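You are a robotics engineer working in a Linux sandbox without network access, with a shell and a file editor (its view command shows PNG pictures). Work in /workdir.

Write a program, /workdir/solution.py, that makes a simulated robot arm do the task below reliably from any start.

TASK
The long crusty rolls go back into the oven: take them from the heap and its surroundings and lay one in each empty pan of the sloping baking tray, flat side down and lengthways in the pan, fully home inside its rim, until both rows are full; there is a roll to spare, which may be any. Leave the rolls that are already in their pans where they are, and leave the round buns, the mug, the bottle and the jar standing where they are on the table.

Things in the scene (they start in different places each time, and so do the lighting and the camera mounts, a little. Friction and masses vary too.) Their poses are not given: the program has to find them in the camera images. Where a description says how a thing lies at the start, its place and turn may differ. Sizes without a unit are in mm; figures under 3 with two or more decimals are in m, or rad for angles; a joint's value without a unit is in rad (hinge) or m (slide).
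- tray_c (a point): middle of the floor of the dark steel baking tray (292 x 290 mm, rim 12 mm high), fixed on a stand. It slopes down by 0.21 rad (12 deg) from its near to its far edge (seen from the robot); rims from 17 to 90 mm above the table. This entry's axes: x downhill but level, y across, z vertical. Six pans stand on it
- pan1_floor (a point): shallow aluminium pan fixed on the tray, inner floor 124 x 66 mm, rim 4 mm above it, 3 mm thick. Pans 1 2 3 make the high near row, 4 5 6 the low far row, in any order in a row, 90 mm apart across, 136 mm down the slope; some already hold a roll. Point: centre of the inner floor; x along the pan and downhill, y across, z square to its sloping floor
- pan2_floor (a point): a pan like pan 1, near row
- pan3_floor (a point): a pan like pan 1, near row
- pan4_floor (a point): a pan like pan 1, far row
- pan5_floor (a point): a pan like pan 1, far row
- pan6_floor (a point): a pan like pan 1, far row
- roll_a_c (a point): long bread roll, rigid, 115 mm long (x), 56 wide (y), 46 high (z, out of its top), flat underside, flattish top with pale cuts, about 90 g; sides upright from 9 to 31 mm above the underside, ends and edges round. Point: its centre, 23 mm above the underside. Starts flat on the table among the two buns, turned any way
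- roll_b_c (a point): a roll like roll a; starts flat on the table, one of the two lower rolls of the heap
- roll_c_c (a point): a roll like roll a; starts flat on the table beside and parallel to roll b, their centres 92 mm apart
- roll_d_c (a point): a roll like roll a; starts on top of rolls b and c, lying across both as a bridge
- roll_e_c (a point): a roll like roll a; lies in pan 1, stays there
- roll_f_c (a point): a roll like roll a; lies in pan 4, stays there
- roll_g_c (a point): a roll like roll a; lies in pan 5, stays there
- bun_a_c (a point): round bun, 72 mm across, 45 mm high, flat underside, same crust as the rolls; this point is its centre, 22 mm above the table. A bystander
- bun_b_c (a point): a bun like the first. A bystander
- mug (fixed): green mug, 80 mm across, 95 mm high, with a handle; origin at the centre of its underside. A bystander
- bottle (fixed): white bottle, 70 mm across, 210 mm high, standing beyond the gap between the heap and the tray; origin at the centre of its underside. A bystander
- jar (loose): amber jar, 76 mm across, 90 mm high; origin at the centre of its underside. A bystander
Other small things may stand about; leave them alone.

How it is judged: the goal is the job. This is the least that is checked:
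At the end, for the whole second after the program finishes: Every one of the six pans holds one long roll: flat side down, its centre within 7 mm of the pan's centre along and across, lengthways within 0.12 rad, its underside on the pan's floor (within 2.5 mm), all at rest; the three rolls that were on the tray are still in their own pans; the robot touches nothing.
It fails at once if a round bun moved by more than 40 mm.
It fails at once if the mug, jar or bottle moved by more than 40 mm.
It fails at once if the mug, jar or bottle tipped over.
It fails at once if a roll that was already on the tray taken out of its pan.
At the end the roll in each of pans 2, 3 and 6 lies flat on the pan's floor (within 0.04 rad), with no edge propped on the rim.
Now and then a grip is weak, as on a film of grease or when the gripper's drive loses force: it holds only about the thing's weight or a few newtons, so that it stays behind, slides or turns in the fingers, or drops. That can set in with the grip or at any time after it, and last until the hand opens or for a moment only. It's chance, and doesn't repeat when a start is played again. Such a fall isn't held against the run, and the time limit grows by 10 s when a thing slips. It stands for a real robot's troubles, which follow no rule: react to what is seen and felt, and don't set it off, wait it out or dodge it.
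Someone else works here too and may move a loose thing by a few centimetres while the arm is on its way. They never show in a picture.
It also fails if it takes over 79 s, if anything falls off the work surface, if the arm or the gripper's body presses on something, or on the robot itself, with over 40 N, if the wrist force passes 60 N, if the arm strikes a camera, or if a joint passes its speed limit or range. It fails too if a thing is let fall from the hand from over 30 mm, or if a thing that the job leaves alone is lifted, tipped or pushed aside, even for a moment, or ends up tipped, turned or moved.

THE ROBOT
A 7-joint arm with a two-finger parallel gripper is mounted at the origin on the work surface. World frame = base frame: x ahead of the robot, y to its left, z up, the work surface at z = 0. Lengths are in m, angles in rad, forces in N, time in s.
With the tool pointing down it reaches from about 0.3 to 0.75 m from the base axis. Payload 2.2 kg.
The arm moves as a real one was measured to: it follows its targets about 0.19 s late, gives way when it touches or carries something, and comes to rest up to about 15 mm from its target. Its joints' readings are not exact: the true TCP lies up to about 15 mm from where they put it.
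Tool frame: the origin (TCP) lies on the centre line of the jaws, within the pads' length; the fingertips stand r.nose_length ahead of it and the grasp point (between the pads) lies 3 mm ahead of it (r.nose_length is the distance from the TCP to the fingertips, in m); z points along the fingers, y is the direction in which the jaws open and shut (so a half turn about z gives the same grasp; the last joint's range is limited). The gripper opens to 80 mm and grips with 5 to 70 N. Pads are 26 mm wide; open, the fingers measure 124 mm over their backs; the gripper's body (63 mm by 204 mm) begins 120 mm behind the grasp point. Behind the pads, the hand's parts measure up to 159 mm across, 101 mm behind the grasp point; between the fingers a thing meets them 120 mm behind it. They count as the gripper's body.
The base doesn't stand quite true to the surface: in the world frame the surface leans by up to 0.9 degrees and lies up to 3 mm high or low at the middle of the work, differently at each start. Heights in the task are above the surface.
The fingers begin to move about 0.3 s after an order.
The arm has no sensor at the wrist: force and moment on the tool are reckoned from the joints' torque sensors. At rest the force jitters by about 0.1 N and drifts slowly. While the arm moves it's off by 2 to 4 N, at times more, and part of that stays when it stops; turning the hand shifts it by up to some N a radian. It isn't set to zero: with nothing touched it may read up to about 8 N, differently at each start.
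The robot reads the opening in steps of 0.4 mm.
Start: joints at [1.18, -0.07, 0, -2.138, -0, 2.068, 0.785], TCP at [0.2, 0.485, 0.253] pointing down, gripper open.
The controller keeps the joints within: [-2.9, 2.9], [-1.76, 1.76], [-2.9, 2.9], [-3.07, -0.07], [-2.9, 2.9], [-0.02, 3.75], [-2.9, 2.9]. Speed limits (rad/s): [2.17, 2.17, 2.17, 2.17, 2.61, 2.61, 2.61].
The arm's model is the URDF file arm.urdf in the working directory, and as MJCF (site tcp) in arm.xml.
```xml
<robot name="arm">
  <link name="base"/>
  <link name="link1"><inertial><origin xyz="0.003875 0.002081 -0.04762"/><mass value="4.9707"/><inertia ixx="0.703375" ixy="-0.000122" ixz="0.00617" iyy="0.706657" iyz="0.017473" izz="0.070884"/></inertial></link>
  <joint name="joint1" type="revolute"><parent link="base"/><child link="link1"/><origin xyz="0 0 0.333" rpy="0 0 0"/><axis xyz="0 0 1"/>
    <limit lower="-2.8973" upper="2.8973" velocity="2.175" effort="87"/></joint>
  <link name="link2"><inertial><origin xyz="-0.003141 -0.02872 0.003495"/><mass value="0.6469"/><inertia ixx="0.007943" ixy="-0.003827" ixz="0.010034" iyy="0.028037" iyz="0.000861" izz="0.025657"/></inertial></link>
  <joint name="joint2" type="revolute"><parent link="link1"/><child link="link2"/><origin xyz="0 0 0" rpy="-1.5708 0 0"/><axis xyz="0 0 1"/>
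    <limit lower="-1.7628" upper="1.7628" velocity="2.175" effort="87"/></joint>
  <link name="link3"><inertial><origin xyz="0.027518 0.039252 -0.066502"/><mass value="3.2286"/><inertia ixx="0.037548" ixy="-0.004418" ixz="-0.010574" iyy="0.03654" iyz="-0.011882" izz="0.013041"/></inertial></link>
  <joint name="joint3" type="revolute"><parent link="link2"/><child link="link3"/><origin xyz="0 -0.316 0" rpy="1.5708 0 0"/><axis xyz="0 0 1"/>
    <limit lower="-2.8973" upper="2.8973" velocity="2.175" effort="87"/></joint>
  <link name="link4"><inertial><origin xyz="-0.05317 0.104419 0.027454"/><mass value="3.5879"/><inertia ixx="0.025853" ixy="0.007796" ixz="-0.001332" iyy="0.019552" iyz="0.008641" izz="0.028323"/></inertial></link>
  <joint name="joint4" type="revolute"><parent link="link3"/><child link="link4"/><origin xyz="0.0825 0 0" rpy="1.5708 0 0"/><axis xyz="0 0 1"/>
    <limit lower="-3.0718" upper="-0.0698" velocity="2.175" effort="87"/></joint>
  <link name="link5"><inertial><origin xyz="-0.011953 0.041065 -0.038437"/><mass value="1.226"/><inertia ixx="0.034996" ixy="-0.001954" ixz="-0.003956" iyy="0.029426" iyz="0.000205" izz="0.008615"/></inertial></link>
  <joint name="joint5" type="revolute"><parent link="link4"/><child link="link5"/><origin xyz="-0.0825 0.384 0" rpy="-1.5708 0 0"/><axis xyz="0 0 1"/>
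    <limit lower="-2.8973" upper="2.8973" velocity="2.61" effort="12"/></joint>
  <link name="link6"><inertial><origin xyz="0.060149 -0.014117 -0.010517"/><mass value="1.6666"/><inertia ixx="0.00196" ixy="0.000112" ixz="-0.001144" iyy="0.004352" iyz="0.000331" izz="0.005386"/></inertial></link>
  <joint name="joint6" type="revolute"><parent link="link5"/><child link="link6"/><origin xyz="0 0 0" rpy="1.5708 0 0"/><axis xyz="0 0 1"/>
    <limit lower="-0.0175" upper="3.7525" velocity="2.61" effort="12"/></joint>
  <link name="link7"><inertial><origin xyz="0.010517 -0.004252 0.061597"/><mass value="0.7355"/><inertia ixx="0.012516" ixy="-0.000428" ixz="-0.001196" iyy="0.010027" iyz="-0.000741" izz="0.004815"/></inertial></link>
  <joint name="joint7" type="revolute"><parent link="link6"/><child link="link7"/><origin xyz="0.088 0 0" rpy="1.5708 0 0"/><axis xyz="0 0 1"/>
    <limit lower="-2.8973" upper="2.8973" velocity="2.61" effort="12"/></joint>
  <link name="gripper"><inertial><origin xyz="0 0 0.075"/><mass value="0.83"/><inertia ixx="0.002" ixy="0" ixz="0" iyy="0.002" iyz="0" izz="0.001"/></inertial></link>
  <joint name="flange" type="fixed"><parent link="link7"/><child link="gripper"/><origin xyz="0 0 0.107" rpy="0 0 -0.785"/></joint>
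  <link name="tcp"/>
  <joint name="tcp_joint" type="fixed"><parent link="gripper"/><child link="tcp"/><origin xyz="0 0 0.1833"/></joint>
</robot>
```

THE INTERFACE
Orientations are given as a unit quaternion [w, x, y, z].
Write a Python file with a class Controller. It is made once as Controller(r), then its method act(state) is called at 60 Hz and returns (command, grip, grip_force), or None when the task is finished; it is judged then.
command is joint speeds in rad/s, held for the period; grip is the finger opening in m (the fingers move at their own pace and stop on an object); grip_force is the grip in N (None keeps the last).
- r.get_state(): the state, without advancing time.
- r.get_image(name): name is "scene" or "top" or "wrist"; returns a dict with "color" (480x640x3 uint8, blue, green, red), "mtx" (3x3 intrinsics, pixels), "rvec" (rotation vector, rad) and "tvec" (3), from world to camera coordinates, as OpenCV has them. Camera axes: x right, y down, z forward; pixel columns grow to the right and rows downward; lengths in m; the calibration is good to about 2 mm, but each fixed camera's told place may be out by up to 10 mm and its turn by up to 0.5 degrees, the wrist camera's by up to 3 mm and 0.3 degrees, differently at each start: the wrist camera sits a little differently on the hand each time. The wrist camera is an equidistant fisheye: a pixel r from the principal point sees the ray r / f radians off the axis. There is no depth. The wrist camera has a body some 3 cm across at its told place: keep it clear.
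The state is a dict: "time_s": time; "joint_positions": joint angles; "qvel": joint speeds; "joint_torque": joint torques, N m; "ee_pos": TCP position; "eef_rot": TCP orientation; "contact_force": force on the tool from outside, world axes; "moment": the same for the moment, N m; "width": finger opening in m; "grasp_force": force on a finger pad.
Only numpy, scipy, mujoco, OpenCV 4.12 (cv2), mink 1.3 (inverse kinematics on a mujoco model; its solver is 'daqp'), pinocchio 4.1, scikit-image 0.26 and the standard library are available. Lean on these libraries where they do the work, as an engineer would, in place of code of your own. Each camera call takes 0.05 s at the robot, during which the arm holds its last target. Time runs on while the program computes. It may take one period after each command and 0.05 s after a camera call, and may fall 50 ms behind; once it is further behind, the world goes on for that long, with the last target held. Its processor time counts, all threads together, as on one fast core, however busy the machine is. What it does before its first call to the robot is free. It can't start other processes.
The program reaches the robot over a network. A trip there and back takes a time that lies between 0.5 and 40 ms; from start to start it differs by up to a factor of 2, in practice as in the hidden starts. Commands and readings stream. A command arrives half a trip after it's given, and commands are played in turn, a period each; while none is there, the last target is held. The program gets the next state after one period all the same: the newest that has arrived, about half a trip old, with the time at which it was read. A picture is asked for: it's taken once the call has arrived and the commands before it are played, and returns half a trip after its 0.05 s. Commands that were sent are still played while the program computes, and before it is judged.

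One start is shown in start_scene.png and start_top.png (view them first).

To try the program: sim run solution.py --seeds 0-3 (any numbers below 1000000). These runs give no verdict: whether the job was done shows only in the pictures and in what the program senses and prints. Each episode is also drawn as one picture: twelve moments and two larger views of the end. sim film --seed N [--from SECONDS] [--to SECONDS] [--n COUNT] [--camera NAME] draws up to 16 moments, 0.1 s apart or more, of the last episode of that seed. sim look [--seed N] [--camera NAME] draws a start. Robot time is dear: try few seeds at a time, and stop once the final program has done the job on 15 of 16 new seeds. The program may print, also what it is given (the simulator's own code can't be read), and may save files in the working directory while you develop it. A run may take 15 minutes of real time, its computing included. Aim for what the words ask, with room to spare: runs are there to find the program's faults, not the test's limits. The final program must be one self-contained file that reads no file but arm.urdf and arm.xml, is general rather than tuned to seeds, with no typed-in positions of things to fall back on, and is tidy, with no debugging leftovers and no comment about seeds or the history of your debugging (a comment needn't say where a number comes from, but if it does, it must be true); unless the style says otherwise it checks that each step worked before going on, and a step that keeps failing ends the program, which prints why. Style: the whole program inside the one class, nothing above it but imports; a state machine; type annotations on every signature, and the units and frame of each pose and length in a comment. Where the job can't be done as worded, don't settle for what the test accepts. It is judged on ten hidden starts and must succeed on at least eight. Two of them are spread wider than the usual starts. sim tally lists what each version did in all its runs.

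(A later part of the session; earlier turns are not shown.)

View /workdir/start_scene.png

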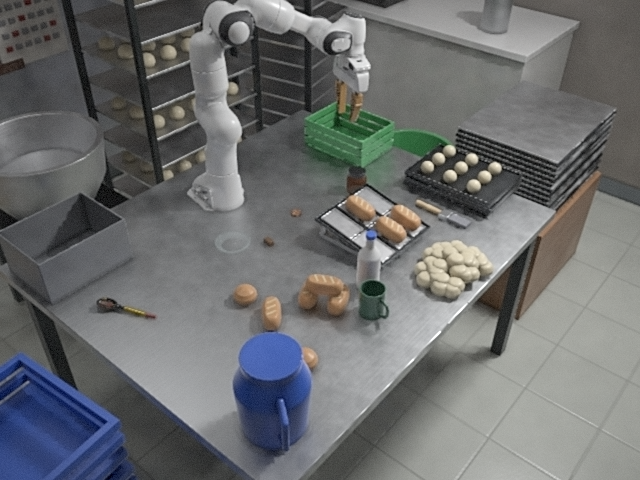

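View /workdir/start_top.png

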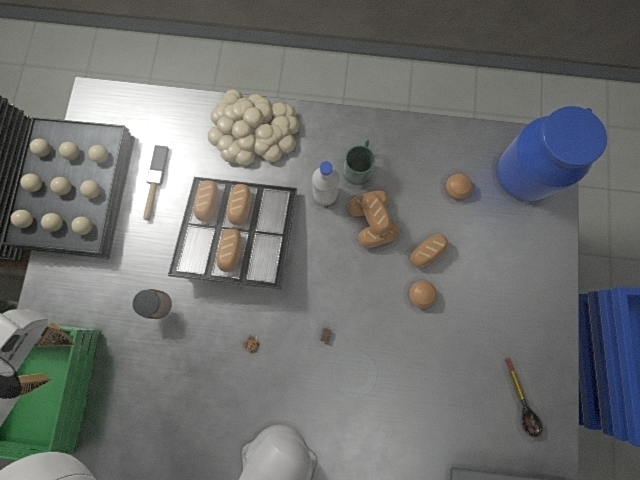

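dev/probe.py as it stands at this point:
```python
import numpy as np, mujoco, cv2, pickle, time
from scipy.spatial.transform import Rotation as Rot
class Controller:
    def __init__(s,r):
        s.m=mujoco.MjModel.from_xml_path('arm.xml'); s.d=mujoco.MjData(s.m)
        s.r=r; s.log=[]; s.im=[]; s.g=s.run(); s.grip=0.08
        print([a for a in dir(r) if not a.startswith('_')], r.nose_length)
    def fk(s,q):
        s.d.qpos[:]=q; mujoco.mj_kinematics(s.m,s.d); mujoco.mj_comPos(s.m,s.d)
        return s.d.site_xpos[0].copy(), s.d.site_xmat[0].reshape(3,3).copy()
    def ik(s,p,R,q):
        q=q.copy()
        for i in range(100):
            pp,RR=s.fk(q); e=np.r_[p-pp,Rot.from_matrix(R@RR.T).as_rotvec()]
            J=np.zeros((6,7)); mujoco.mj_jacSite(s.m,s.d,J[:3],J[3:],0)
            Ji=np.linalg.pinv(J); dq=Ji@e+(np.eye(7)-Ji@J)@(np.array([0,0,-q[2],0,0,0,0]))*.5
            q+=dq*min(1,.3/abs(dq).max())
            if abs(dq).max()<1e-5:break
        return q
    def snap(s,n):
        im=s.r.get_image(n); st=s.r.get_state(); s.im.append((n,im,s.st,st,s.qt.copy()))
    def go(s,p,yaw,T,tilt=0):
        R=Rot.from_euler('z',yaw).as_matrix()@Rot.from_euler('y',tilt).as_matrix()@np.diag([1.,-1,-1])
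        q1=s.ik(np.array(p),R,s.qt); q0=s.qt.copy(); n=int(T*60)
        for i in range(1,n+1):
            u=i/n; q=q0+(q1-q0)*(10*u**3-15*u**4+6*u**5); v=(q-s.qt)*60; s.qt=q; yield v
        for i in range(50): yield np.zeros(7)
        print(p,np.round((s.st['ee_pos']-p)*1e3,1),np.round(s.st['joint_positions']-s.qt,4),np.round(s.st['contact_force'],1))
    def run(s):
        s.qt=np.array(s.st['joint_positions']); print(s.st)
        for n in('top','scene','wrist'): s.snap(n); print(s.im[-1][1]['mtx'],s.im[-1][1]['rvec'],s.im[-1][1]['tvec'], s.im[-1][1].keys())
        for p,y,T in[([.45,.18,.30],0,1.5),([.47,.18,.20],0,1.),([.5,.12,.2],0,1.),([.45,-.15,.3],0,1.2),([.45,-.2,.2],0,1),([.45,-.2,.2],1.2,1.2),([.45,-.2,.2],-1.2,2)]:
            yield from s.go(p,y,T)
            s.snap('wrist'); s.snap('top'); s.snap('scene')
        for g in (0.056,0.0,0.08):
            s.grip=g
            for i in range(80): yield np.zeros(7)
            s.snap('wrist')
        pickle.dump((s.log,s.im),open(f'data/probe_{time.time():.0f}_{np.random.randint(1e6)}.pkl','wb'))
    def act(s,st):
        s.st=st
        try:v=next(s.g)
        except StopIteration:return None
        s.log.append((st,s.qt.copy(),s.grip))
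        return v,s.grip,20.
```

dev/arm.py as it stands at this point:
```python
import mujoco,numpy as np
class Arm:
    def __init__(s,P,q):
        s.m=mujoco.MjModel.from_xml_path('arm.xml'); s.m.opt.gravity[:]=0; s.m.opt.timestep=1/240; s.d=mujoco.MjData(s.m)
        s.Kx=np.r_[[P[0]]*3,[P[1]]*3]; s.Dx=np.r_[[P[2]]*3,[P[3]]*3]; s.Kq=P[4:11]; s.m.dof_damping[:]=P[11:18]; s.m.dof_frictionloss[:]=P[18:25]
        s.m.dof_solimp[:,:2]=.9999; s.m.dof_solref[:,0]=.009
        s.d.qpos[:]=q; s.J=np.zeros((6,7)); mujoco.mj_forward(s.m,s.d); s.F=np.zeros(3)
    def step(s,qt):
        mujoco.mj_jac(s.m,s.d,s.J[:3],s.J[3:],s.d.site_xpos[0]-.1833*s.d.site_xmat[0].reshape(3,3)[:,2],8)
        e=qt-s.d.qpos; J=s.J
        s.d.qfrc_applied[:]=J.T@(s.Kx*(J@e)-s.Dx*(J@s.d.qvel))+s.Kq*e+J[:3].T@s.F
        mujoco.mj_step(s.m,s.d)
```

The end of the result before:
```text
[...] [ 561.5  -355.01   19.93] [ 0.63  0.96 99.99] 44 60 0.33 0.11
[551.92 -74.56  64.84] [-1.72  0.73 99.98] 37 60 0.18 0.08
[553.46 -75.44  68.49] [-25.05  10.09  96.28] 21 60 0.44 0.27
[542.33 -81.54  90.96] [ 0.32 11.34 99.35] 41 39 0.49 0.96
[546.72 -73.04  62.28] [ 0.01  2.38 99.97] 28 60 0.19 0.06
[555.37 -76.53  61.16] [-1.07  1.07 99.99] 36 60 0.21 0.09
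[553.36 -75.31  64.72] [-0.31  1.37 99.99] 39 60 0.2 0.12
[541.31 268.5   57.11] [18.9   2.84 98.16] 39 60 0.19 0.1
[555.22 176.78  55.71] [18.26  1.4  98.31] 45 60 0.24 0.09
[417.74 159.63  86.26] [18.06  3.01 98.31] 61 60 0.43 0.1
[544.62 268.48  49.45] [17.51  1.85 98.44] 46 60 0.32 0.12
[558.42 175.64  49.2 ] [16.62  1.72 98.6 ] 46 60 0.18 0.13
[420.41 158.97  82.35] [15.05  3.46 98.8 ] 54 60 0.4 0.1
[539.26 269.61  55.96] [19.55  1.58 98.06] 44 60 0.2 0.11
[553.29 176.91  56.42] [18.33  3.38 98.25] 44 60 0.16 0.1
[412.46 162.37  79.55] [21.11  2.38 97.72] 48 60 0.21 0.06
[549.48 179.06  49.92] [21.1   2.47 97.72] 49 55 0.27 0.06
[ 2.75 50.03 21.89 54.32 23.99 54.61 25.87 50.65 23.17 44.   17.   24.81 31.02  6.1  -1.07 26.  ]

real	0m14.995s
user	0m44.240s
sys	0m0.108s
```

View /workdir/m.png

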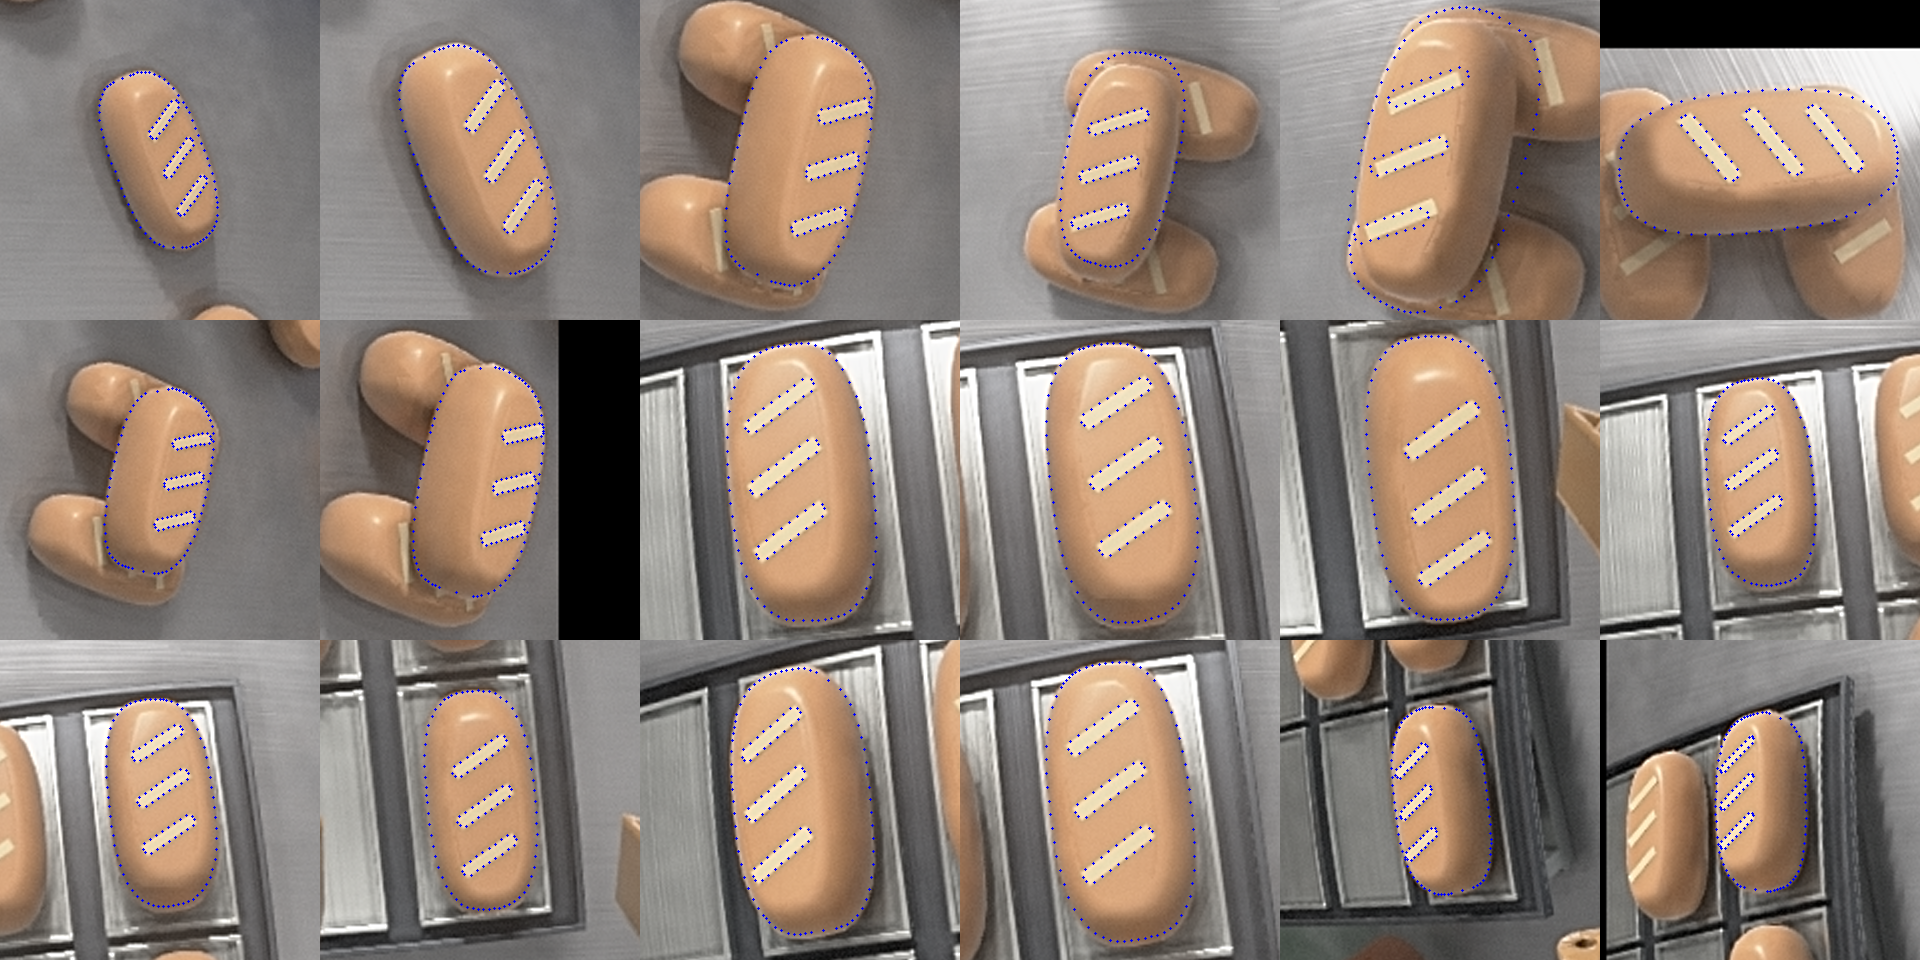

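```bash
cd /workdir; cat > dev/tune.py <<'E'
import sys;sys.path.insert(0,'dev')
import numpy as np,mujoco,pickle
from arm import Arm
from probe import Controller as C
from scipy.spatial.transform import Rotation as Rot
from scipy.optimize import minimize
np.set_printoptions(precision=3,suppress=True,linewidth=200)
class R:nose_length=0
c=C(R()); q=np.array([0,0,0,-2.2,0,2.2,.785])
way=[([.45,0,.33],0,0,1),([.55,-.2,.17],1.,0,1.5),([.555,-.205,.035],1.05,0,1.2),([.555,-.205,.18],1.05,0,.9),([.5,.2,.18],.1,.2,1.6),([.497,.2,.12],.1,.2,.8),([.5,.196,.11],.11,.2,.4),([.497,.196,.095],.11,.2,.6)]
Q=[];stop=[];p0=None
for p,y,t,T in way:
    x=np.r_[p,y,t]
    if p0 is None:p0=x;q=c.ik(x[:3],np.diag([1.,-1,-1]),q);continue
    for u in np.linspace(0,1,int(T*60)):
        z=p0+(x-p0)*(10*u**3-15*u**4+6*u**5);q=c.ik(z[:3],Rot.from_euler('ZY',z[3:]).as_matrix()@np.diag([1.,-1,-1]),q);Q.append(q)
    Q+=[q]*36;stop.append(len(Q)-36);p0=x
Q=np.array(Q);X=np.array([c.fk(q)[0] for q in Q])
Pa=np.load('data/P.npy');Pb=np.array([400,15,37,2,40,30,50,25,35,25,10,8,8,8,6,4,3,2,1.2,1.5,.8,1.,.6,.5,.3,.05])
Pc=Pa.copy();Pc[-1]=.11;Pc[18:25]*=.7
def sim(G,P):
    lead,kp,ki,ks,F,g,D=G; D=int(round(D)); a=Arm(P,Q[0]);U=[Q[0]]*20;f=np.zeros(7);I=np.zeros(7);o=[];dl=int(round(P[-1]*60))
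    for k in range(len(Q)):
        dq=Q[k]-Q[max(k-1,0)]; e=Q[max(k-D,0)]-a.d.qpos
        f=np.clip(f+g*dq,-F,F); I=np.clip(I+(ki*e+ks*np.clip(e/.002,-1,1))/60,-.04,.04)
        U.append(Q[k]+lead*dq*60+f+I+kp*e)
        for j in range(4):a.step(U[-1-dl])
        o.append(np.r_[a.d.site_xpos[0],Q[max(k-D,0)]-a.d.qpos])
    o=np.array(o);e=np.linalg.norm(o[:,:3]-X[np.maximum(np.arange(len(Q))-D,0)],axis=1)*1e3
    return e,o
def cost(G,rep=False):
    t=0
    for P in(Pa,Pb,Pc):
        e,o=sim(G,P); a=np.array([e[s+14:s+35].mean() for s in stop]);t+=a.mean()+.3*e.mean()+100*abs(o[:,3:]).mean()
        if rep:print(a,e.max().round(1),e[stop[-2]+36:].max().round(1),abs(o[np.array(stop)+20,3:]).max(0))
    return t
if __name__=='__main__':
  for D in(7,9):
    G0=np.array([.1,1,2,.03,.01,3]);cost(np.r_[G0,D],True)
    r=minimize(lambda x:cost(np.r_[G0*np.exp(x),D]),np.zeros(6),method='Nelder-Mead',options=dict(maxfev=120,initial_simplex=np.vstack([np.zeros(6),-.5*np.eye(6)])))
    G=np.r_[G0*np.exp(r.x),D];print(G,cost(G,True))
E
time OMP_NUM_THREADS=1 python dev/tune.py
```

```text
['nose_length'] 0
[5.036 3.188 5.364 2.339 5.363 4.544 4.567] 24.8 7.2 [0.006 0.014 0.006 0.018 0.004 0.008 0.007]
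[2.544 1.645 3.01  2.854 1.488 3.165 1.986] 15.3 3.2 [0.011 0.008 0.007 0.011 0.001 0.004 0.006]
[ 5.684  7.576 19.856 11.482 15.749 17.514 19.694] 36.1 31.9 [0.027 0.041 0.01  0.017 0.009 0.021 0.024]
[2.703 0.753 4.596 4.273 2.598 2.802 1.408] 21.0 3.9 [0.009 0.01  0.005 0.009 0.006 0.006 0.008]
[0.532 0.629 1.569 2.902 1.951 1.679 2.186] 18.5 2.9 [0.012 0.009 0.008 0.01  0.004 0.009 0.005]
[ 4.971  1.979 12.323  2.135  4.692  3.885  1.631] 28.0 5.2 [0.003 0.029 0.003 0.014 0.003 0.01  0.01 ]
[0.096 0.922 0.781 0.001 0.003 0.746 7.   ] 15.088085759711635
[5.108 3.615 4.326 3.066 3.619 3.597 2.018] 18.2 5.3 [0.01  0.009 0.005 0.016 0.003 0.008 0.01 ]
[0.952 2.333 2.558 2.575 2.173 3.071 3.284] 18.7 3.5 [0.006 0.012 0.006 0.011 0.001 0.005 0.003]
[ 5.854  9.194 18.059 14.37  18.547 19.302 23.928] 39.3 39.3 [0.051 0.033 0.013 0.016 0.011 0.02  0.034]
[3.022 2.045 1.335 4.232 2.261 4.202 1.32 ] 21.2 3.4 [0.012 0.008 0.004 0.013 0.004 0.006 0.011]
[1.46  3.222 1.413 2.945 0.464 2.802 2.259] 21.8 2.7 [0.007 0.007 0.005 0.008 0.003 0.006 0.006]
[5.366 3.904 8.737 3.633 3.52  5.154 1.69 ] 25.6 6.1 [0.009 0.018 0.006 0.015 0.004 0.008 0.012]
[0.089 1.124 1.413 0.015 0.012 2.994 9.   ] 15.837939849167448

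real	0m45.822s
user	0m45.519s
sys	0m0.188s
```

```bash
cd /workdir; python - <<'E'
s=open('dev/probe.py').read()
a=s.index("        s.qt=np.array(s.st"); b=s.index("        pickle.dump")
head="""        s.qt=np.array(s.st['joint_positions'])
        for n in('top','scene'): s.snap(n)
        yield from s.go([.46,-.03,.33],0,1.7); s.snap('wrist'); s.snap('top')
"""
exc="""        q0=s.qt.copy(); rg=np.random.default_rng(0); w=rg.uniform([[.7],[2],[4.5]],[[1.5],[3.5],[8]],(3,7)); ph=rg.uniform(0,6,(3,7))
        for i in range(720):
            t=i/60; env=np.sin(np.pi*t/12)**2 if t<6 else .15+.85*np.exp(-(t-6)**2); env*=min(1,(12-t))
            q=q0+env*(np.array([[.09],[.04],[.025]])*np.sin(w*t+ph)).sum(0)*np.array([1,.6,1,.6,2,1.5,2]); v=(q-s.qt)*60; s.qt=q; yield v
"""
open('dev/probe2.py','w').write(s[:a]+head+exc+s[b:].replace('probe_','exc_'))
open('dev/probe3.py','w').write(s[:a]+head+s[b:].replace('probe_','ov_'))
E
sim run dev/probe2.py --seeds 2; sim run dev/probe3.py --seeds 3-7 | grep -v picture; ls data
```

```text
seed 2: ran (16.04 s)
  peaks (forces smoothed over 0.04 s; joint_speed as a share of its limit): {'wrist_N': 2.32, 'joint_speed': 0.64}
  printed:
    ['Unreachable', 'get_image', 'get_state', 'nose_length'] 0.022
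    [0.46, -0.03, 0.33] [ 6.9  0.5 -3. ] [ 0.0158  0.0174 -0.0144  0.0078  0.      0.0148 -0.0033] [-2.  -2.6 -3.5]
seed 2 drawn, picture: /workdir/pics/film_2_2.png
1 run
seed 3: ran (4.04 s)
  peaks (forces smoothed over 0.04 s; joint_speed as a share of its limit): {'wrist_N': 2.3, 'joint_speed': 0.64}
  printed:
    ['Unreachable', 'get_image', 'get_state', 'nose_length'] 0.022
    [0.46, -0.03, 0.33] [ 6.9  0.5 -3.1] [ 0.0159  0.0175 -0.0145  0.0079  0.      0.0148 -0.0033] [ 1.1 -1.9 -0.9]
seed 4: ran (4.03 s)
  peaks (forces smoothed over 0.04 s; joint_speed as a share of its limit): {'wrist_N': 2.3, 'joint_speed': 0.64}
  printed:
    ['Unreachable', 'get_image', 'get_state', 'nose_length'] 0.022
    [0.46, -0.03, 0.33] [ 6.8  0.5 -3. ] [ 0.0159  0.0173 -0.0145  0.0078  0.      0.0149 -0.0032] [-4.5  3.9 -0.4]
seed 5: ran (4.04 s)
  peaks (forces smoothed over 0.04 s; joint_speed as a share of its limit): {'wrist_N': 2.3, 'joint_speed': 0.64}
  printed:
    ['Unreachable', 'get_image', 'get_state', 'nose_length'] 0.022
    [0.46, -0.03, 0.33] [ 6.9  0.5 -3. ] [ 0.0158  0.0174 -0.0144  0.0079 -0.      0.0149 -0.0033] [ 2.4 -4.1 -1.3]
seed 6: ran (4.04 s)
  peaks (forces smoothed over 0.04 s; joint_speed as a share of its limit): {'wrist_N': 2.3, 'joint_speed': 0.64}
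  printed:
    ['Unreachable', 'get_image', 'get_state', 'nose_length'] 0.022
    [0.46, -0.03, 0.33] [ 6.9  0.6 -3. ] [ 0.0159  0.0174 -0.0145  0.0078  0.      0.0148 -0.0033] [ 0.4  1.3 -0.1]
seed 7: ran (4.04 s)
  peaks (forces smoothed over 0.04 s; joint_speed as a share of its limit): {'wrist_N': 2.3, 'joint_speed': 0.64}
  printed:
    ['Unreachable', 'get_image', 'get_state', 'nose_length'] 0.022
    [0.46, -0.03, 0.33] [ 6.9  0.5 -3. ] [ 0.0158  0.0175 -0.0144  0.0079  0.      0.0149 -0.0033] [-0.4 -3.7 -1.2]
5 run
P.npy
exc_1799218878_549919.pkl
ov_1799218885_264563.pkl
ov_1799218885_329888.pkl
ov_1799218885_369752.pkl
ov_1799218885_949514.pkl
ov_1799218890_939621.pkl
probe_1799218455_26990.pkl
```

```bash
cd /workdir; cat > dev/ident2.py <<'E'
import pickle,glob,numpy as np,sys,mujoco
from scipy.signal import savgol_filter as sg
from scipy.optimize import least_squares
np.set_printoptions(precision=3,suppress=True,linewidth=200)
log,im=pickle.load(open(glob.glob('data/exc*')[0],'rb')); log=log[-720:]
t=np.array([l[0]['time_s'] for l in log]);q=np.array([l[0]['joint_positions'] for l in log]);qt=np.array([l[1] for l in log]);v=np.array([l[0]['qvel'] for l in log]);tq=np.array([l[0]['joint_torque'] for l in log])
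print(np.unique(np.diff(t).round(4),return_counts=True))
tc=t[0]+np.arange(720)/60
m=mujoco.MjModel.from_xml_path('arm.xml');d=mujoco.MjData(m)
acc=sg(v,9,3,deriv=1,delta=1/60,axis=0)
Js=[];T=[];G=[]
for i in range(720):
    d.qpos[:]=q[i];d.qvel[:]=0;mujoco.mj_forward(m,d);g=d.qfrc_bias.copy();d.qvel[:]=v[i];mujoco.mj_forward(m,d);o=np.zeros(7);mujoco.mj_mulM(m,d,o,acc[i]);T.append(o+d.qfrc_bias-g);G.append(g)
    J=np.zeros((6,7));mujoco.mj_jacSite(m,d,J[:3],J[3:],0);Js.append((J,d.site_xmat[0].reshape(3,3)[:,2].copy()))
T=np.array(T);J0=np.array([j for j,z in Js]);Z=np.array([z for j,z in Js]);G=np.array(G)
ok=abs(v)>.03
for off in(0,.1833):
  J=J0.copy();J[:,:3]-=off*np.cross(J0[:,3:],Z[:,:,None],axis=1)
  for dl in(0,.017,.033,.05,.067,.083,.1,.12):
    e=np.array([np.interp(t-dl,tc,qt[:,j]) for j in range(7)]).T-q
    f=lambda sl,x:np.einsum('nij,nik,nk->nj',J[:,sl],J[:,sl],x)
    A=[f(slice(0,3),e),f(slice(3,6),e),-f(slice(0,3),v),-f(slice(3,6),v)]+[e*k for k in np.eye(7)]+[-v*k for k in np.eye(7)]+[-np.sign(v)*k for k in np.eye(7)]
    A=np.stack(A,-1)[ok];x=np.linalg.lstsq(A,T[ok],rcond=None)[0];print(off,dl,np.std(A@x-T[ok]).round(3),x.round(1))
print(np.std(T,0),np.std(tq-G-T,0))
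E
python dev/ident2.py; python - <<'E'
import pickle,glob,cv2,numpy as np
I=[pickle.load(open(f,'rb'))[1][2][1]['color'] for f in sorted(glob.glob('/workdir/data/[eo]*.pkl'))]
cv2.imwrite('/workdir/m.png',np.vstack([np.hstack(I[:3]),np.hstack(I[3:])]))
E
```

View /workdir/m.png

```text
(array([0.017, 0.017, 0.125]), array([239, 479,   1]))
0 0 0.375 [75.7  3.5  8.1  0.1 18.7 17.8 26.9  0.2 -3.9 -2.2  3.   1.2  6.6  3.7 -0.4 -0.8  1.7  1.2  0.6  0.   0.3  0.4  0.2  0.1  0.2]
0 0.017 0.355 [79.1  3.9  8.9  0.2 20.8 18.6 29.2  0.5 -4.2 -2.   3.5  1.6  6.8  4.1 -0.2 -0.8  1.7  1.3  0.6  0.1  0.4  0.4  0.2  0.1  0.2]
0 0.033 0.338 [82.9  4.3  9.7  0.2 23.  19.5 31.7  0.9 -4.6 -1.7  4.   2.1  6.9  4.4  0.  -0.8  1.7  1.4  0.6  0.1  0.4  0.4  0.2  0.1  0.2]
0 0.05 0.32 [87.9  4.9 10.6  0.3 25.6 20.3 34.8  1.5 -5.  -1.2  4.7  2.5  7.1  4.8  0.3 -0.9  1.7  1.5  0.6  0.1  0.4  0.4  0.2  0.1  0.2]
0 0.067 0.303 [94.   5.6 11.6  0.4 28.6 21.2 38.3  2.3 -5.5 -0.7  5.5  3.1  7.2  5.3  0.6 -0.9  1.7  1.6  0.7  0.1  0.4  0.4  0.2  0.2  0.2]
0 0.083 0.288 [100.9   6.5  12.6   0.6  32.   21.9  42.2   3.3  -6.   -0.    6.3   3.5   7.2   5.7   1.   -0.9   1.8   1.7   0.7   0.2   0.5   0.4   0.2   0.2   0.3]
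0 0.1 0.274 [109.9   7.6  13.8   0.7  36.1  22.5  47.    4.9  -6.6   1.    7.5   4.1   7.2   6.2   1.4  -1.    1.8   1.8   0.7   0.2   0.5   0.4   0.2   0.3   0.3]
0 0.12 0.26 [123.2   9.5  15.3   1.   42.   23.   54.    7.6  -7.3   2.9   8.9   4.8   7.1   6.8   2.2  -1.    2.    2.    0.8   0.2   0.6   0.4   0.2   0.3   0.3]
0.1833 0 0.374 [111.2   1.   11.3   0.2   8.2  11.3  14.4   2.7   2.3   1.9   0.8   0.2   7.7   2.9   1.2   0.3   1.    0.3   0.5  -0.    0.2   0.3   0.1   0.    0. ]
0.1833 0.017 0.351 [117.1   1.3  12.4   0.3   9.7  11.9  15.9   2.9   2.3   2.1   1.    0.7   7.9   3.2   1.4   0.3   1.1   0.3   0.5  -0.    0.2   0.3   0.1   0.1   0. ]
0.1833 0.033 0.33 [123.5   1.6  13.4   0.3  11.3  12.5  17.6   3.2   2.3   2.4   1.3   1.1   8.    3.4   1.5   0.3   1.1   0.4   0.5   0.    0.3   0.3   0.1   0.1   0. ]
0.1833 0.05 0.308 [131.4   2.1  14.7   0.4  13.3  13.1  19.6   3.6   2.2   2.8   1.6   1.5   8.1   3.7   1.6   0.3   1.2   0.5   0.6   0.    0.3   0.3   0.1   0.1   0.1]
0.1833 0.067 0.287 [140.6   2.7  15.9   0.5  15.7  13.7  22.1   4.1   2.2   3.3   2.1   2.    8.3   4.    1.8   0.3   1.2   0.6   0.6   0.1   0.3   0.3   0.1   0.1   0.1]
0.1833 0.083 0.268 [150.7   3.4  17.2   0.6  18.4  14.2  25.    4.8   2.1   3.9   2.6   2.5   8.4   4.4   2.    0.3   1.3   0.7   0.6   0.1   0.4   0.4   0.1   0.1   0.1]
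0.1833 0.1 0.249 [163.3   4.5  18.5   0.7  21.8  14.6  28.7   5.9   2.    4.8   3.4   3.    8.5   4.7   2.3   0.3   1.4   0.8   0.6   0.1   0.4   0.4   0.1   0.2   0.1]
0.1833 0.12 0.23 [180.8   6.4  20.1   1.   27.   14.7  34.3   7.8   1.8   6.2   4.6   3.8   8.6   5.3   2.8   0.3   1.5   1.    0.7   0.1   0.5   0.4   0.1   0.2   0.2]
[1.111 0.45  1.157 0.295 0.076 0.073 0.017] [0.936 0.935 0.995 0.869 0.665 0.577 0.297]
```

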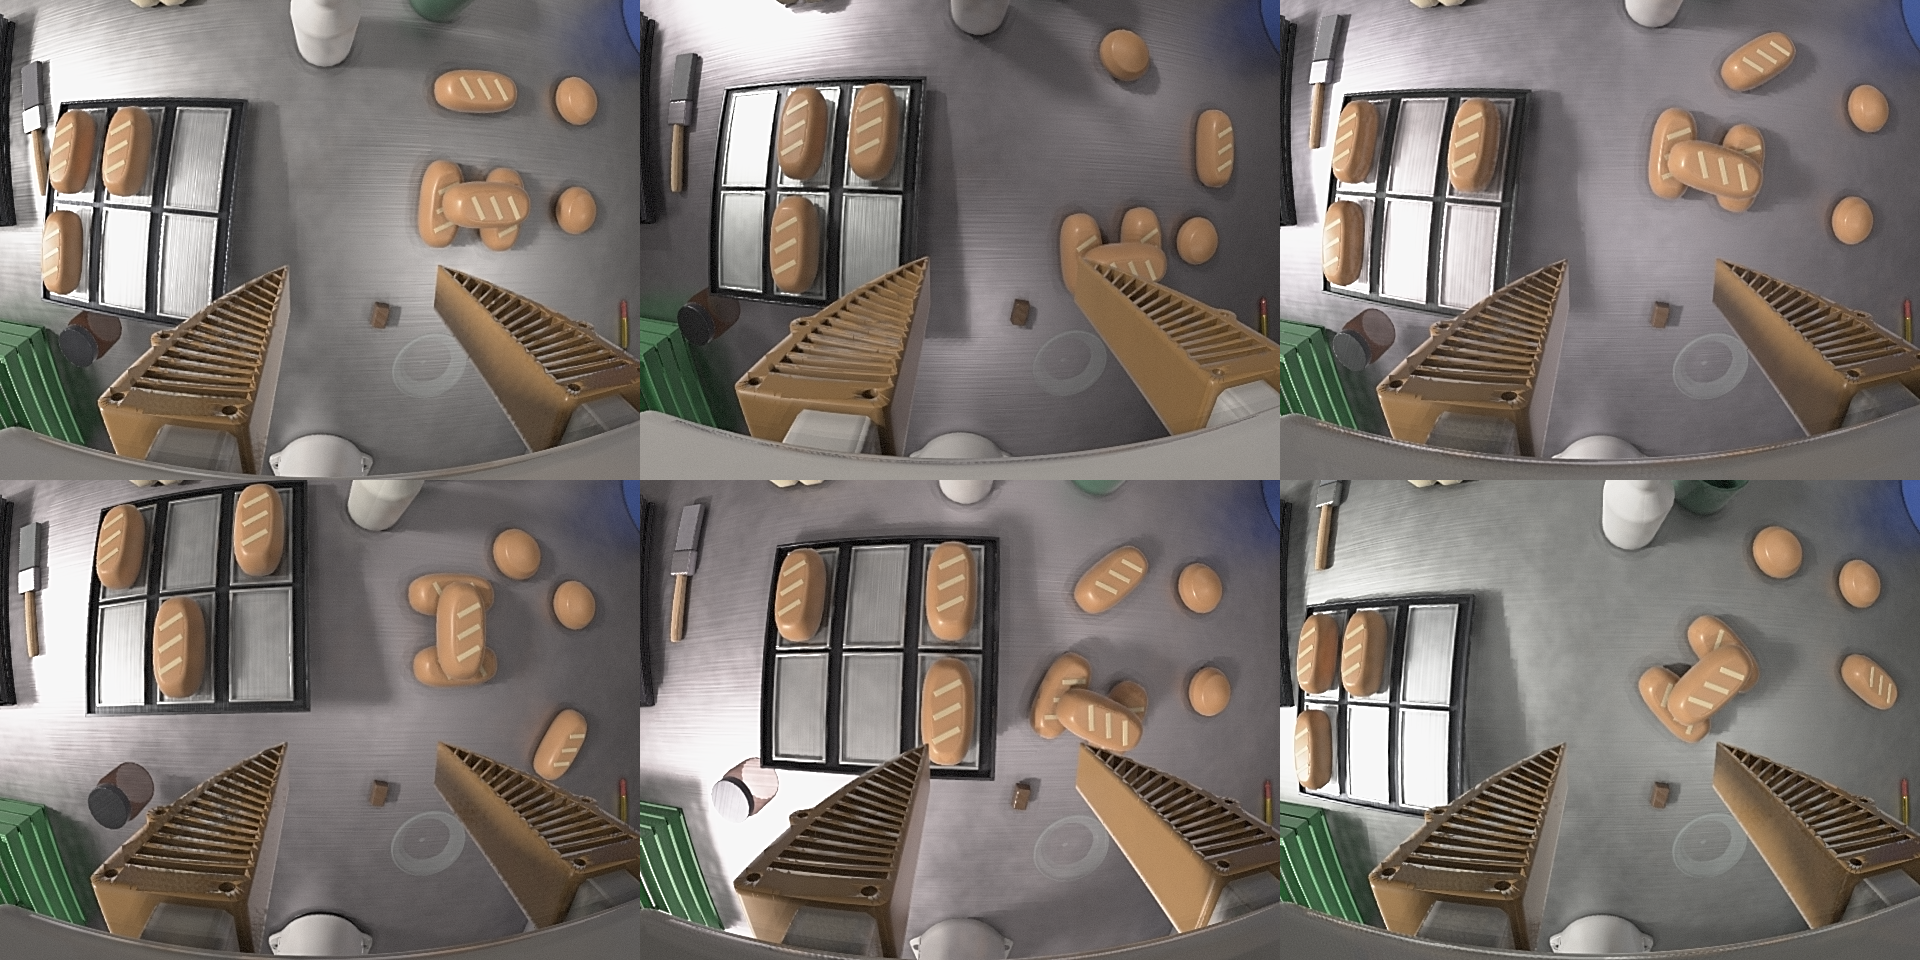

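```bash
cd /workdir; sed -i 's/log=log\[-720:\]/log=log[-719:]/; s/720/719/g; s/(0,.017,.033,.05,.067,.083,.1,.12)/(0,.017,.033,.05,.067,.083,.1)/' dev/ident2.py; python dev/ident2.py
cat > dev/ident.py <<'E'
import pickle,glob,numpy as np,sys
sys.path.insert(0,'dev'); from arm import Arm
from scipy.optimize import least_squares
np.set_printoptions(precision=3,suppress=True,linewidth=200)
D=[]
for g,n in(('probe',880),('exc',2000)):
    log=pickle.load(open(glob.glob(f'data/{g}*')[0],'rb'))[0][:n]
    t=np.array([l[0]['time_s'] for l in log]);q=np.array([l[0]['joint_positions'] for l in log]);qt=np.array([l[1] for l in log]);D.append((t,q,qt))
P0=np.array([400,15,37,2,40,30,50,25,35,25,10,4,6,5,5,3,2,1,1.,1,.8,.8,.5,.4,.3,.03])
def f(x):
    P=P0*np.exp(x);r=[]
    for t,q,qt in D:
        ts=np.arange(0,t[-1],1/240);a=Arm(P,q[0]); T=np.array([np.interp(ts-P[-1],t,qt[:,j]) for j in range(7)]).T; o=[]
        for k in T: o.append(a.d.qpos.copy()); a.step(k)
        o=np.array(o); r.append((np.array([np.interp(t,ts,o[:,j]) for j in range(7)]).T-q).ravel())
    return np.r_[np.concatenate(r),x*.01]
r=least_squares(f,np.zeros(26)+.1,jac=lambda x:(lambda f0:np.array([(f(x+.01*e)-f0)/.01 for e in np.eye(26)]).T)(f(x)),max_nfev=20)
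P=P0*np.exp(r.x);print(P,np.sqrt((r.fun[:-26].reshape(-1,7)**2).mean(0))*1e3); np.save('data/P.npy',P)
E
OMP_NUM_THREADS=1 python dev/ident.py
```

```text
(array([0.017, 0.017]), array([239, 479]))
0 0 0.267 [115.    8.3  14.5   0.8  38.4  22.8  49.8   5.9  -6.9   1.7   8.1   4.4   7.2   6.5   1.7  -1.    1.9   1.9   0.7   0.2   0.5   0.4   0.2   0.3   0.3]
0 0.017 0.256 [127.4  10.1  15.8   1.1  43.8  23.   56.2   8.6  -7.5   3.6   9.4   5.    7.1   7.    2.5  -1.    2.    2.    0.8   0.2   0.6   0.4   0.2   0.4   0.3]
0 0.033 0.249 [141.9  12.4  17.2   1.3  50.1  22.8  63.5  12.2  -8.    6.3  10.6   5.6   6.9   7.5   3.3  -1.    2.2   2.1   0.8   0.3   0.6   0.5   0.2   0.5   0.4]
0 0.05 0.247 [161.3  15.5  18.8   1.7  58.5  22.2  73.1  17.4  -8.3  10.5  11.6   6.3   6.6   8.1   4.5  -1.    2.4   2.    0.9   0.3   0.7   0.5   0.3   0.6   0.4]
0 0.067 0.254 [186.6  19.4  20.6   2.1  69.3  21.2  85.3  24.5  -8.5  16.5  11.8   7.2   6.4   8.8   6.   -1.    2.7   1.8   1.    0.3   0.8   0.6   0.3   0.8   0.5]
0 0.083 0.275 [218.5  23.5  22.6   2.4  82.6  20.6 100.2  32.4 -10.4  23.9  10.7   8.1   6.5   9.5   7.5  -1.3   2.9   1.4   1.1   0.4   0.8   0.6   0.4   1.    0.5]
0 0.1 0.319 [264.7  26.5  25.5   2.3 100.9  22.  120.9  40.6 -16.8  31.3   7.8   9.1   7.6  10.2   8.9  -1.8   2.9   0.8   1.2   0.4   0.9   0.7   0.3   1.2   0.5]
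0.1833 0 0.241 [170.1   5.2  19.2   0.8  23.8  14.7  30.8   6.6   1.9   5.3   3.9   3.3   8.6   5.    2.5   0.3   1.4   0.9   0.7   0.1   0.5   0.4   0.1   0.2   0.1]
0.1833 0.017 0.226 [186.    7.   20.5   1.1  28.6  14.6  36.1   8.5   1.7   6.7   5.    4.    8.6   5.5   3.    0.3   1.6   1.    0.7   0.1   0.5   0.4   0.1   0.2   0.2]
0.1833 0.033 0.216 [203.5   9.5  21.6   1.4  34.4  14.   42.4  11.2   1.3   8.4   6.1   4.7   8.5   6.    3.6   0.2   1.7   1.2   0.8   0.2   0.6   0.4   0.2   0.3   0.2]
0.1833 0.05 0.212 [225.4  13.2  22.7   1.9  42.3  12.6  51.3  15.5   0.7  11.1   7.3   5.6   8.3   6.7   4.4   0.    1.8   1.2   0.8   0.2   0.7   0.5   0.2   0.4   0.3]
0.1833 0.067 0.219 [252.4  18.4  23.6   2.5  52.8  10.3  63.2  21.7  -0.4  14.8   7.8   6.7   8.    7.6   5.6  -0.2   1.9   1.1   0.9   0.2   0.8   0.5   0.2   0.6   0.4]
0.1833 0.083 0.243 [284.6  24.5  24.6   3.1  66.2   7.7  78.6  29.3  -3.4  19.    7.    7.9   7.9   8.5   6.9  -0.6   2.    0.8   1.    0.3   0.9   0.6   0.3   0.7   0.4]
0.1833 0.1 0.296 [329.   30.7  25.9   3.4  85.3   5.8 101.5  38.1 -10.3  22.5   4.1   9.4   8.4   9.7   8.3  -1.3   1.8   0.2   1.2   0.4   1.1   0.7   0.2   0.8   0.4]
[1.112 0.45  1.158 0.295 0.076 0.073 0.017] [0.937 0.936 0.995 0.869 0.666 0.577 0.297]
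[378.744  18.748  26.846   2.249  58.332  16.181  95.532  33.372  87.287  42.125  13.527   8.486   6.482  11.653   8.347   9.165   4.067   1.736   1.307   0.718   1.158   0.681   1.726   1.114
   0.417   0.089] [1.324 3.431 0.892 2.312 2.341 2.416 4.245]
```

```bash
cd /workdir; python - <<'E'
s=open('dev/arm.py').read()
s=s.replace("s.F=np.zeros(3)","s.F=np.zeros(3); s.u=np.array(q,float); s.tau=P[25]; s.off=P[26]-.2")
s=s.replace("-.1833*","-s.off*").replace("e=qt-s.d.qpos","s.u+=(qt-s.u)*(1-np.exp(-1/240/s.tau)); e=s.u-s.d.qpos")
open('dev/arm.py','w').write(s)
s=open('dev/ident.py').read()
s=s.replace(".3,.03])",".3,.04,.38,.03])").replace('26','28')
s+='''
e=r.fun[:-28].reshape(-1,7)[880:]; print((e[::25]*1e3).round(1))
'''
open('dev/ident.py','w').write(s)
E
OMP_NUM_THREADS=1 python dev/ident.py
```

```text
[388.062  14.74   28.57    1.747  50.832  14.974  86.929  32.844  54.738  38.093  10.309   7.4     6.072  10.424   8.461   5.616   3.589   1.333   1.211   0.73    1.08    0.648   1.124   0.978
   0.329   0.031   0.399   0.06 ] [1.293 3.455 0.878 2.345 2.334 2.432 4.245]
[[ 0.   0.   0.   0.   0.   0.   0. ]
 [ 1.8 -0.3  0.7  0.  -0.   0.1 -0. ]
 [-1.2 -4.1 -0.1 -0.  -0.  -1.1 -0.2]
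 [-0.2 -1.2 -0.5  1.8 -0.1  2.1  1.6]
 [ 0.  -1.5  0.3  4.2 -0.   0.3  0.2]
 [-0.6 -3.9  1.8  1.8  0.  -0.3  0.3]
 [-0.6 -3.9  1.5  1.5  0.  -0.3  0.3]
 [-0.6 -3.9  1.6  1.6 -0.  -0.3  0.3]
 [-0.6 -3.9  1.5  1.6  0.  -0.3  0.3]
 [-0.6 -3.9  0.8  1.3  0.  -0.3 -0.1]
 [-0.2 -4.5  0.6  1.3  4.6 -0.3 -5.4]
 [ 0.7 -4.6  0.7  1.   4.8 -0.3 -5. ]
 [ 0.7 -4.7  0.1  1.3  4.9 -0.8 -5.2]
 [ 0.4 -4.1 -1.   1.2  4.9 -0.6 -5.6]
 [ 1.2 -4.6 -1.   1.7  5.2 -2.7 -4. ]
 [-2.2 -5.1 -1.4  4.2  3.2 -8.  -5. ]
 [ 0.7 -3.1 -0.7  5.1  3.3 -8.1 -3.1]
 [-3.3 -3.2  1.3  5.   1.6 -7.5 -4.9]
 [-1.1 -3.2 -0.6  2.8  3.8 -2.1 -6. ]
 [-2.6 -7.1  0.4  2.1  3.4 -3.7 -8.2]
 [-1.  -5.3 -0.6  2.   5.1 -1.4 -6.9]
 [-1.5 -2.9  2.2  3.   3.1 -3.  -3.4]
 [-0.1 -1.6 -0.6  4.3  4.7  1.6 -6.1]
 [-3.5 -0.8  0.4  4.2  3.1 -0.2 -5.8]
 [-2.8 -1.5  0.2  4.   3.2 -1.8 -5.3]
 [-0.3 -3.1  1.1  3.2  3.6 -2.2 -3.4]
 [ 0.2 -3.6 -0.3  3.   3.4 -2.2 -3.4]
 [ 0.4 -4.  -0.5  1.8  3.5 -2.2 -4.2]
 [ 0.4 -4.  -1.5  1.7  3.6 -2.1 -4.7]
 [ 0.4 -4.1 -1.2  1.7  3.8 -2.7 -4.5]
 [-3.  -4.3 -1.2  1.8  3.8 -2.7 -6.6]
 [-3.  -4.2 -0.2  1.8  4.  -1.8 -6.4]
 [-3.2 -4.3  0.3  1.4  4.  -1.6 -7.1]
 [-3.3 -4.   0.3  1.9  4.2 -1.7 -7.4]
 [-3.8 -4.4  0.4  3.2  4.1 -1.6 -7.5]]
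```

```bash
cd /workdir; python - <<'E'
s=open('dev/arm.py').read()
s=s.replace("s.off=P[26]-.2","s.off=.1833; s.b=np.log(P[26:33])").replace("+s.Kq*e","+s.Kq*e+s.b")
open('dev/arm.py','w').write(s)
s=open('dev/ident.py').read()
s=s.replace(".04,.38,.03])",".03,1,1,1,1,1,1,1,.06])").replace('28','34').replace("np.zeros(34)+.1","np.zeros(34)+.02")
s=s[:s.index("e=r.fun")]
open('dev/ident.py','w').write(s)
E
OMP_NUM_THREADS=1 python dev/ident.py
```

```text
[414.289  14.727  36.829   1.892  40.349  28.288  47.177  23.334  38.468  25.535   9.326   5.604   6.662   6.04    5.909   4.137   2.45    1.206   0.849   0.876   0.778   0.696   0.838   0.76
   0.298   0.021   1.093   2.137   1.037   0.535   0.827   0.948   1.097   0.067] [0.292 0.492 0.284 0.502 0.19  0.849 1.457]
```

```bash
cd /workdir; python - <<'E'
s=open('dev/tune.py').read()
s=s[:s.index("Pa=np.load")]+'''
Pa=np.load('data/P.npy');Pb=Pa.copy();Pb[-1]=.05;Pb[18:25]*=1.15;Pc=Pa.copy();Pc[-1]=.1;Pc[18:25]*=.9
V=np.gradient(Q,axis=0)*60;A=np.gradient(V,axis=0)*60
Kx=np.r_[[400]*3,[15]*3];Dx=np.r_[[37]*3,[2]*3];Kq=np.array([40,30,50,25,35,25,10]);Dq=np.array([5.6,6.6,6,5.9,4,2.4,1.2]);F=np.array([.85,.87,.78,.7,.83,.76,.3])
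Ki=[];T=[]
for q,v,a in zip(Q,V,A):
    c.d.qpos[:]=q;mujoco.mj_forward(c.m,c.d);J=np.zeros((6,7));mujoco.mj_jac(c.m,c.d,J[:3],J[3:],c.d.xpos[8],8);o=np.zeros(7);mujoco.mj_mulM(c.m,c.d,o,a)
    Ki.append(np.linalg.inv(J.T@(Kx[:,None]*J)+np.diag(Kq)));T.append(o+J.T@(Dx*(J@v))+Dq*v)
def sim(G,P):
    kp,ki,ks,g,fs,D=G; D=int(round(D)); a=Arm(P,Q[0]);U=[Q[0]]*20;f=np.zeros(7);I=np.zeros(7);o=[];dl=int(round(P[-1]*60))
    for k in range(len(Q)):
        dq=Q[k]-Q[max(k-1,0)]; e=Q[max(k-D,0)]-a.d.qpos
        f=np.clip(f+g*dq+ks*np.clip(e,-.004,.004)/60,-1,1); I=np.clip(I+ki*e/60,-.04,.04)
        U.append(Q[k]+Ki[k]@(T[k]+F*f*fs)+I+kp*e)
        for j in range(4):a.step(U[-1-dl])
        o.append(np.r_[a.d.site_xpos[0],Q[max(k-D,0)]-a.d.qpos])
    o=np.array(o);e=np.linalg.norm(o[:,:3]-X[np.maximum(np.arange(len(Q))-D,0)],axis=1)*1e3
    return e,o
'''+s[s.index("def cost"):s.index("if __name")]+'''
for D in(5,6):
    G0=np.array([.7,1.5,500,1000,.9]);cost(np.r_[G0,D],True)
    r=minimize(lambda x:cost(np.r_[G0*np.exp(x),D]),np.zeros(5),method='Nelder-Mead',options=dict(maxfev=120,initial_simplex=np.vstack([np.zeros(5),-.5*np.eye(5)])))
    G=np.r_[G0*np.exp(r.x),D];print(G,cost(G,True))
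'''
open('dev/tune.py','w').write(s)
E
time OMP_NUM_THREADS=1 python dev/tune.py
```

```text
['nose_length'] 0
[1.12  0.291 0.482 0.982 0.189 1.063 1.49 ] 5.1 1.5 [0.003 0.002 0.    0.002 0.001 0.002 0.005]
[0.722 0.579 0.201 1.401 0.455 0.148 0.552] 8.6 1.2 [0.002 0.003 0.    0.004 0.002 0.003 0.003]
[5.455 1.768 3.903 5.589 2.919 1.166 1.58 ] 7.1 2.0 [0.011 0.012 0.004 0.007 0.004 0.012 0.027]
[1.089 0.497 0.382 0.391 0.349 0.687 0.643] 4.6 0.8 [0.001 0.001 0.    0.001 0.002 0.001 0.002]
[1.056 0.769 0.322 1.235 0.829 0.29  0.373] 8.1 0.8 [0.001 0.002 0.    0.003 0.003 0.002 0.003]
[2.219 1.744 1.294 1.4   2.085 1.92  1.649] 6.7 2.9 [0.003 0.005 0.001 0.003 0.003 0.005 0.009]
[   1.098    0.568 1001.802 5970.29     0.91     5.   ] 5.194946350754137
[0.482 0.352 0.45  1.107 0.34  0.843 1.282] 8.8 1.5 [0.002 0.002 0.    0.002 0.001 0.001 0.002]
[1.407 1.005 0.242 2.647 0.714 0.209 0.44 ] 12.3 1.4 [0.004 0.003 0.    0.004 0.003 0.003 0.008]
[3.272 0.943 2.928 3.61  1.918 2.463 1.959] 4.8 2.5 [0.007 0.007 0.    0.004 0.004 0.006 0.016]
[0.941 0.692 0.46  0.919 0.83  0.647 0.157] 8.0 1.0 [0.001 0.001 0.    0.002 0.002 0.002 0.003]
[1.238 1.051 0.861 1.725 1.434 0.729 0.661] 11.5 1.0 [0.002 0.002 0.    0.004 0.003 0.004 0.005]
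[1.505 1.068 0.606 0.781 1.334 1.936 2.584] 3.7 3.0 [0.003 0.003 0.    0.002 0.001 0.003 0.004]
[   1.158    0.483  448.398 3415.118    0.819    6.   ] 5.655946372748567

real	0m55.244s
user	0m54.455s
sys	0m0.211s
```

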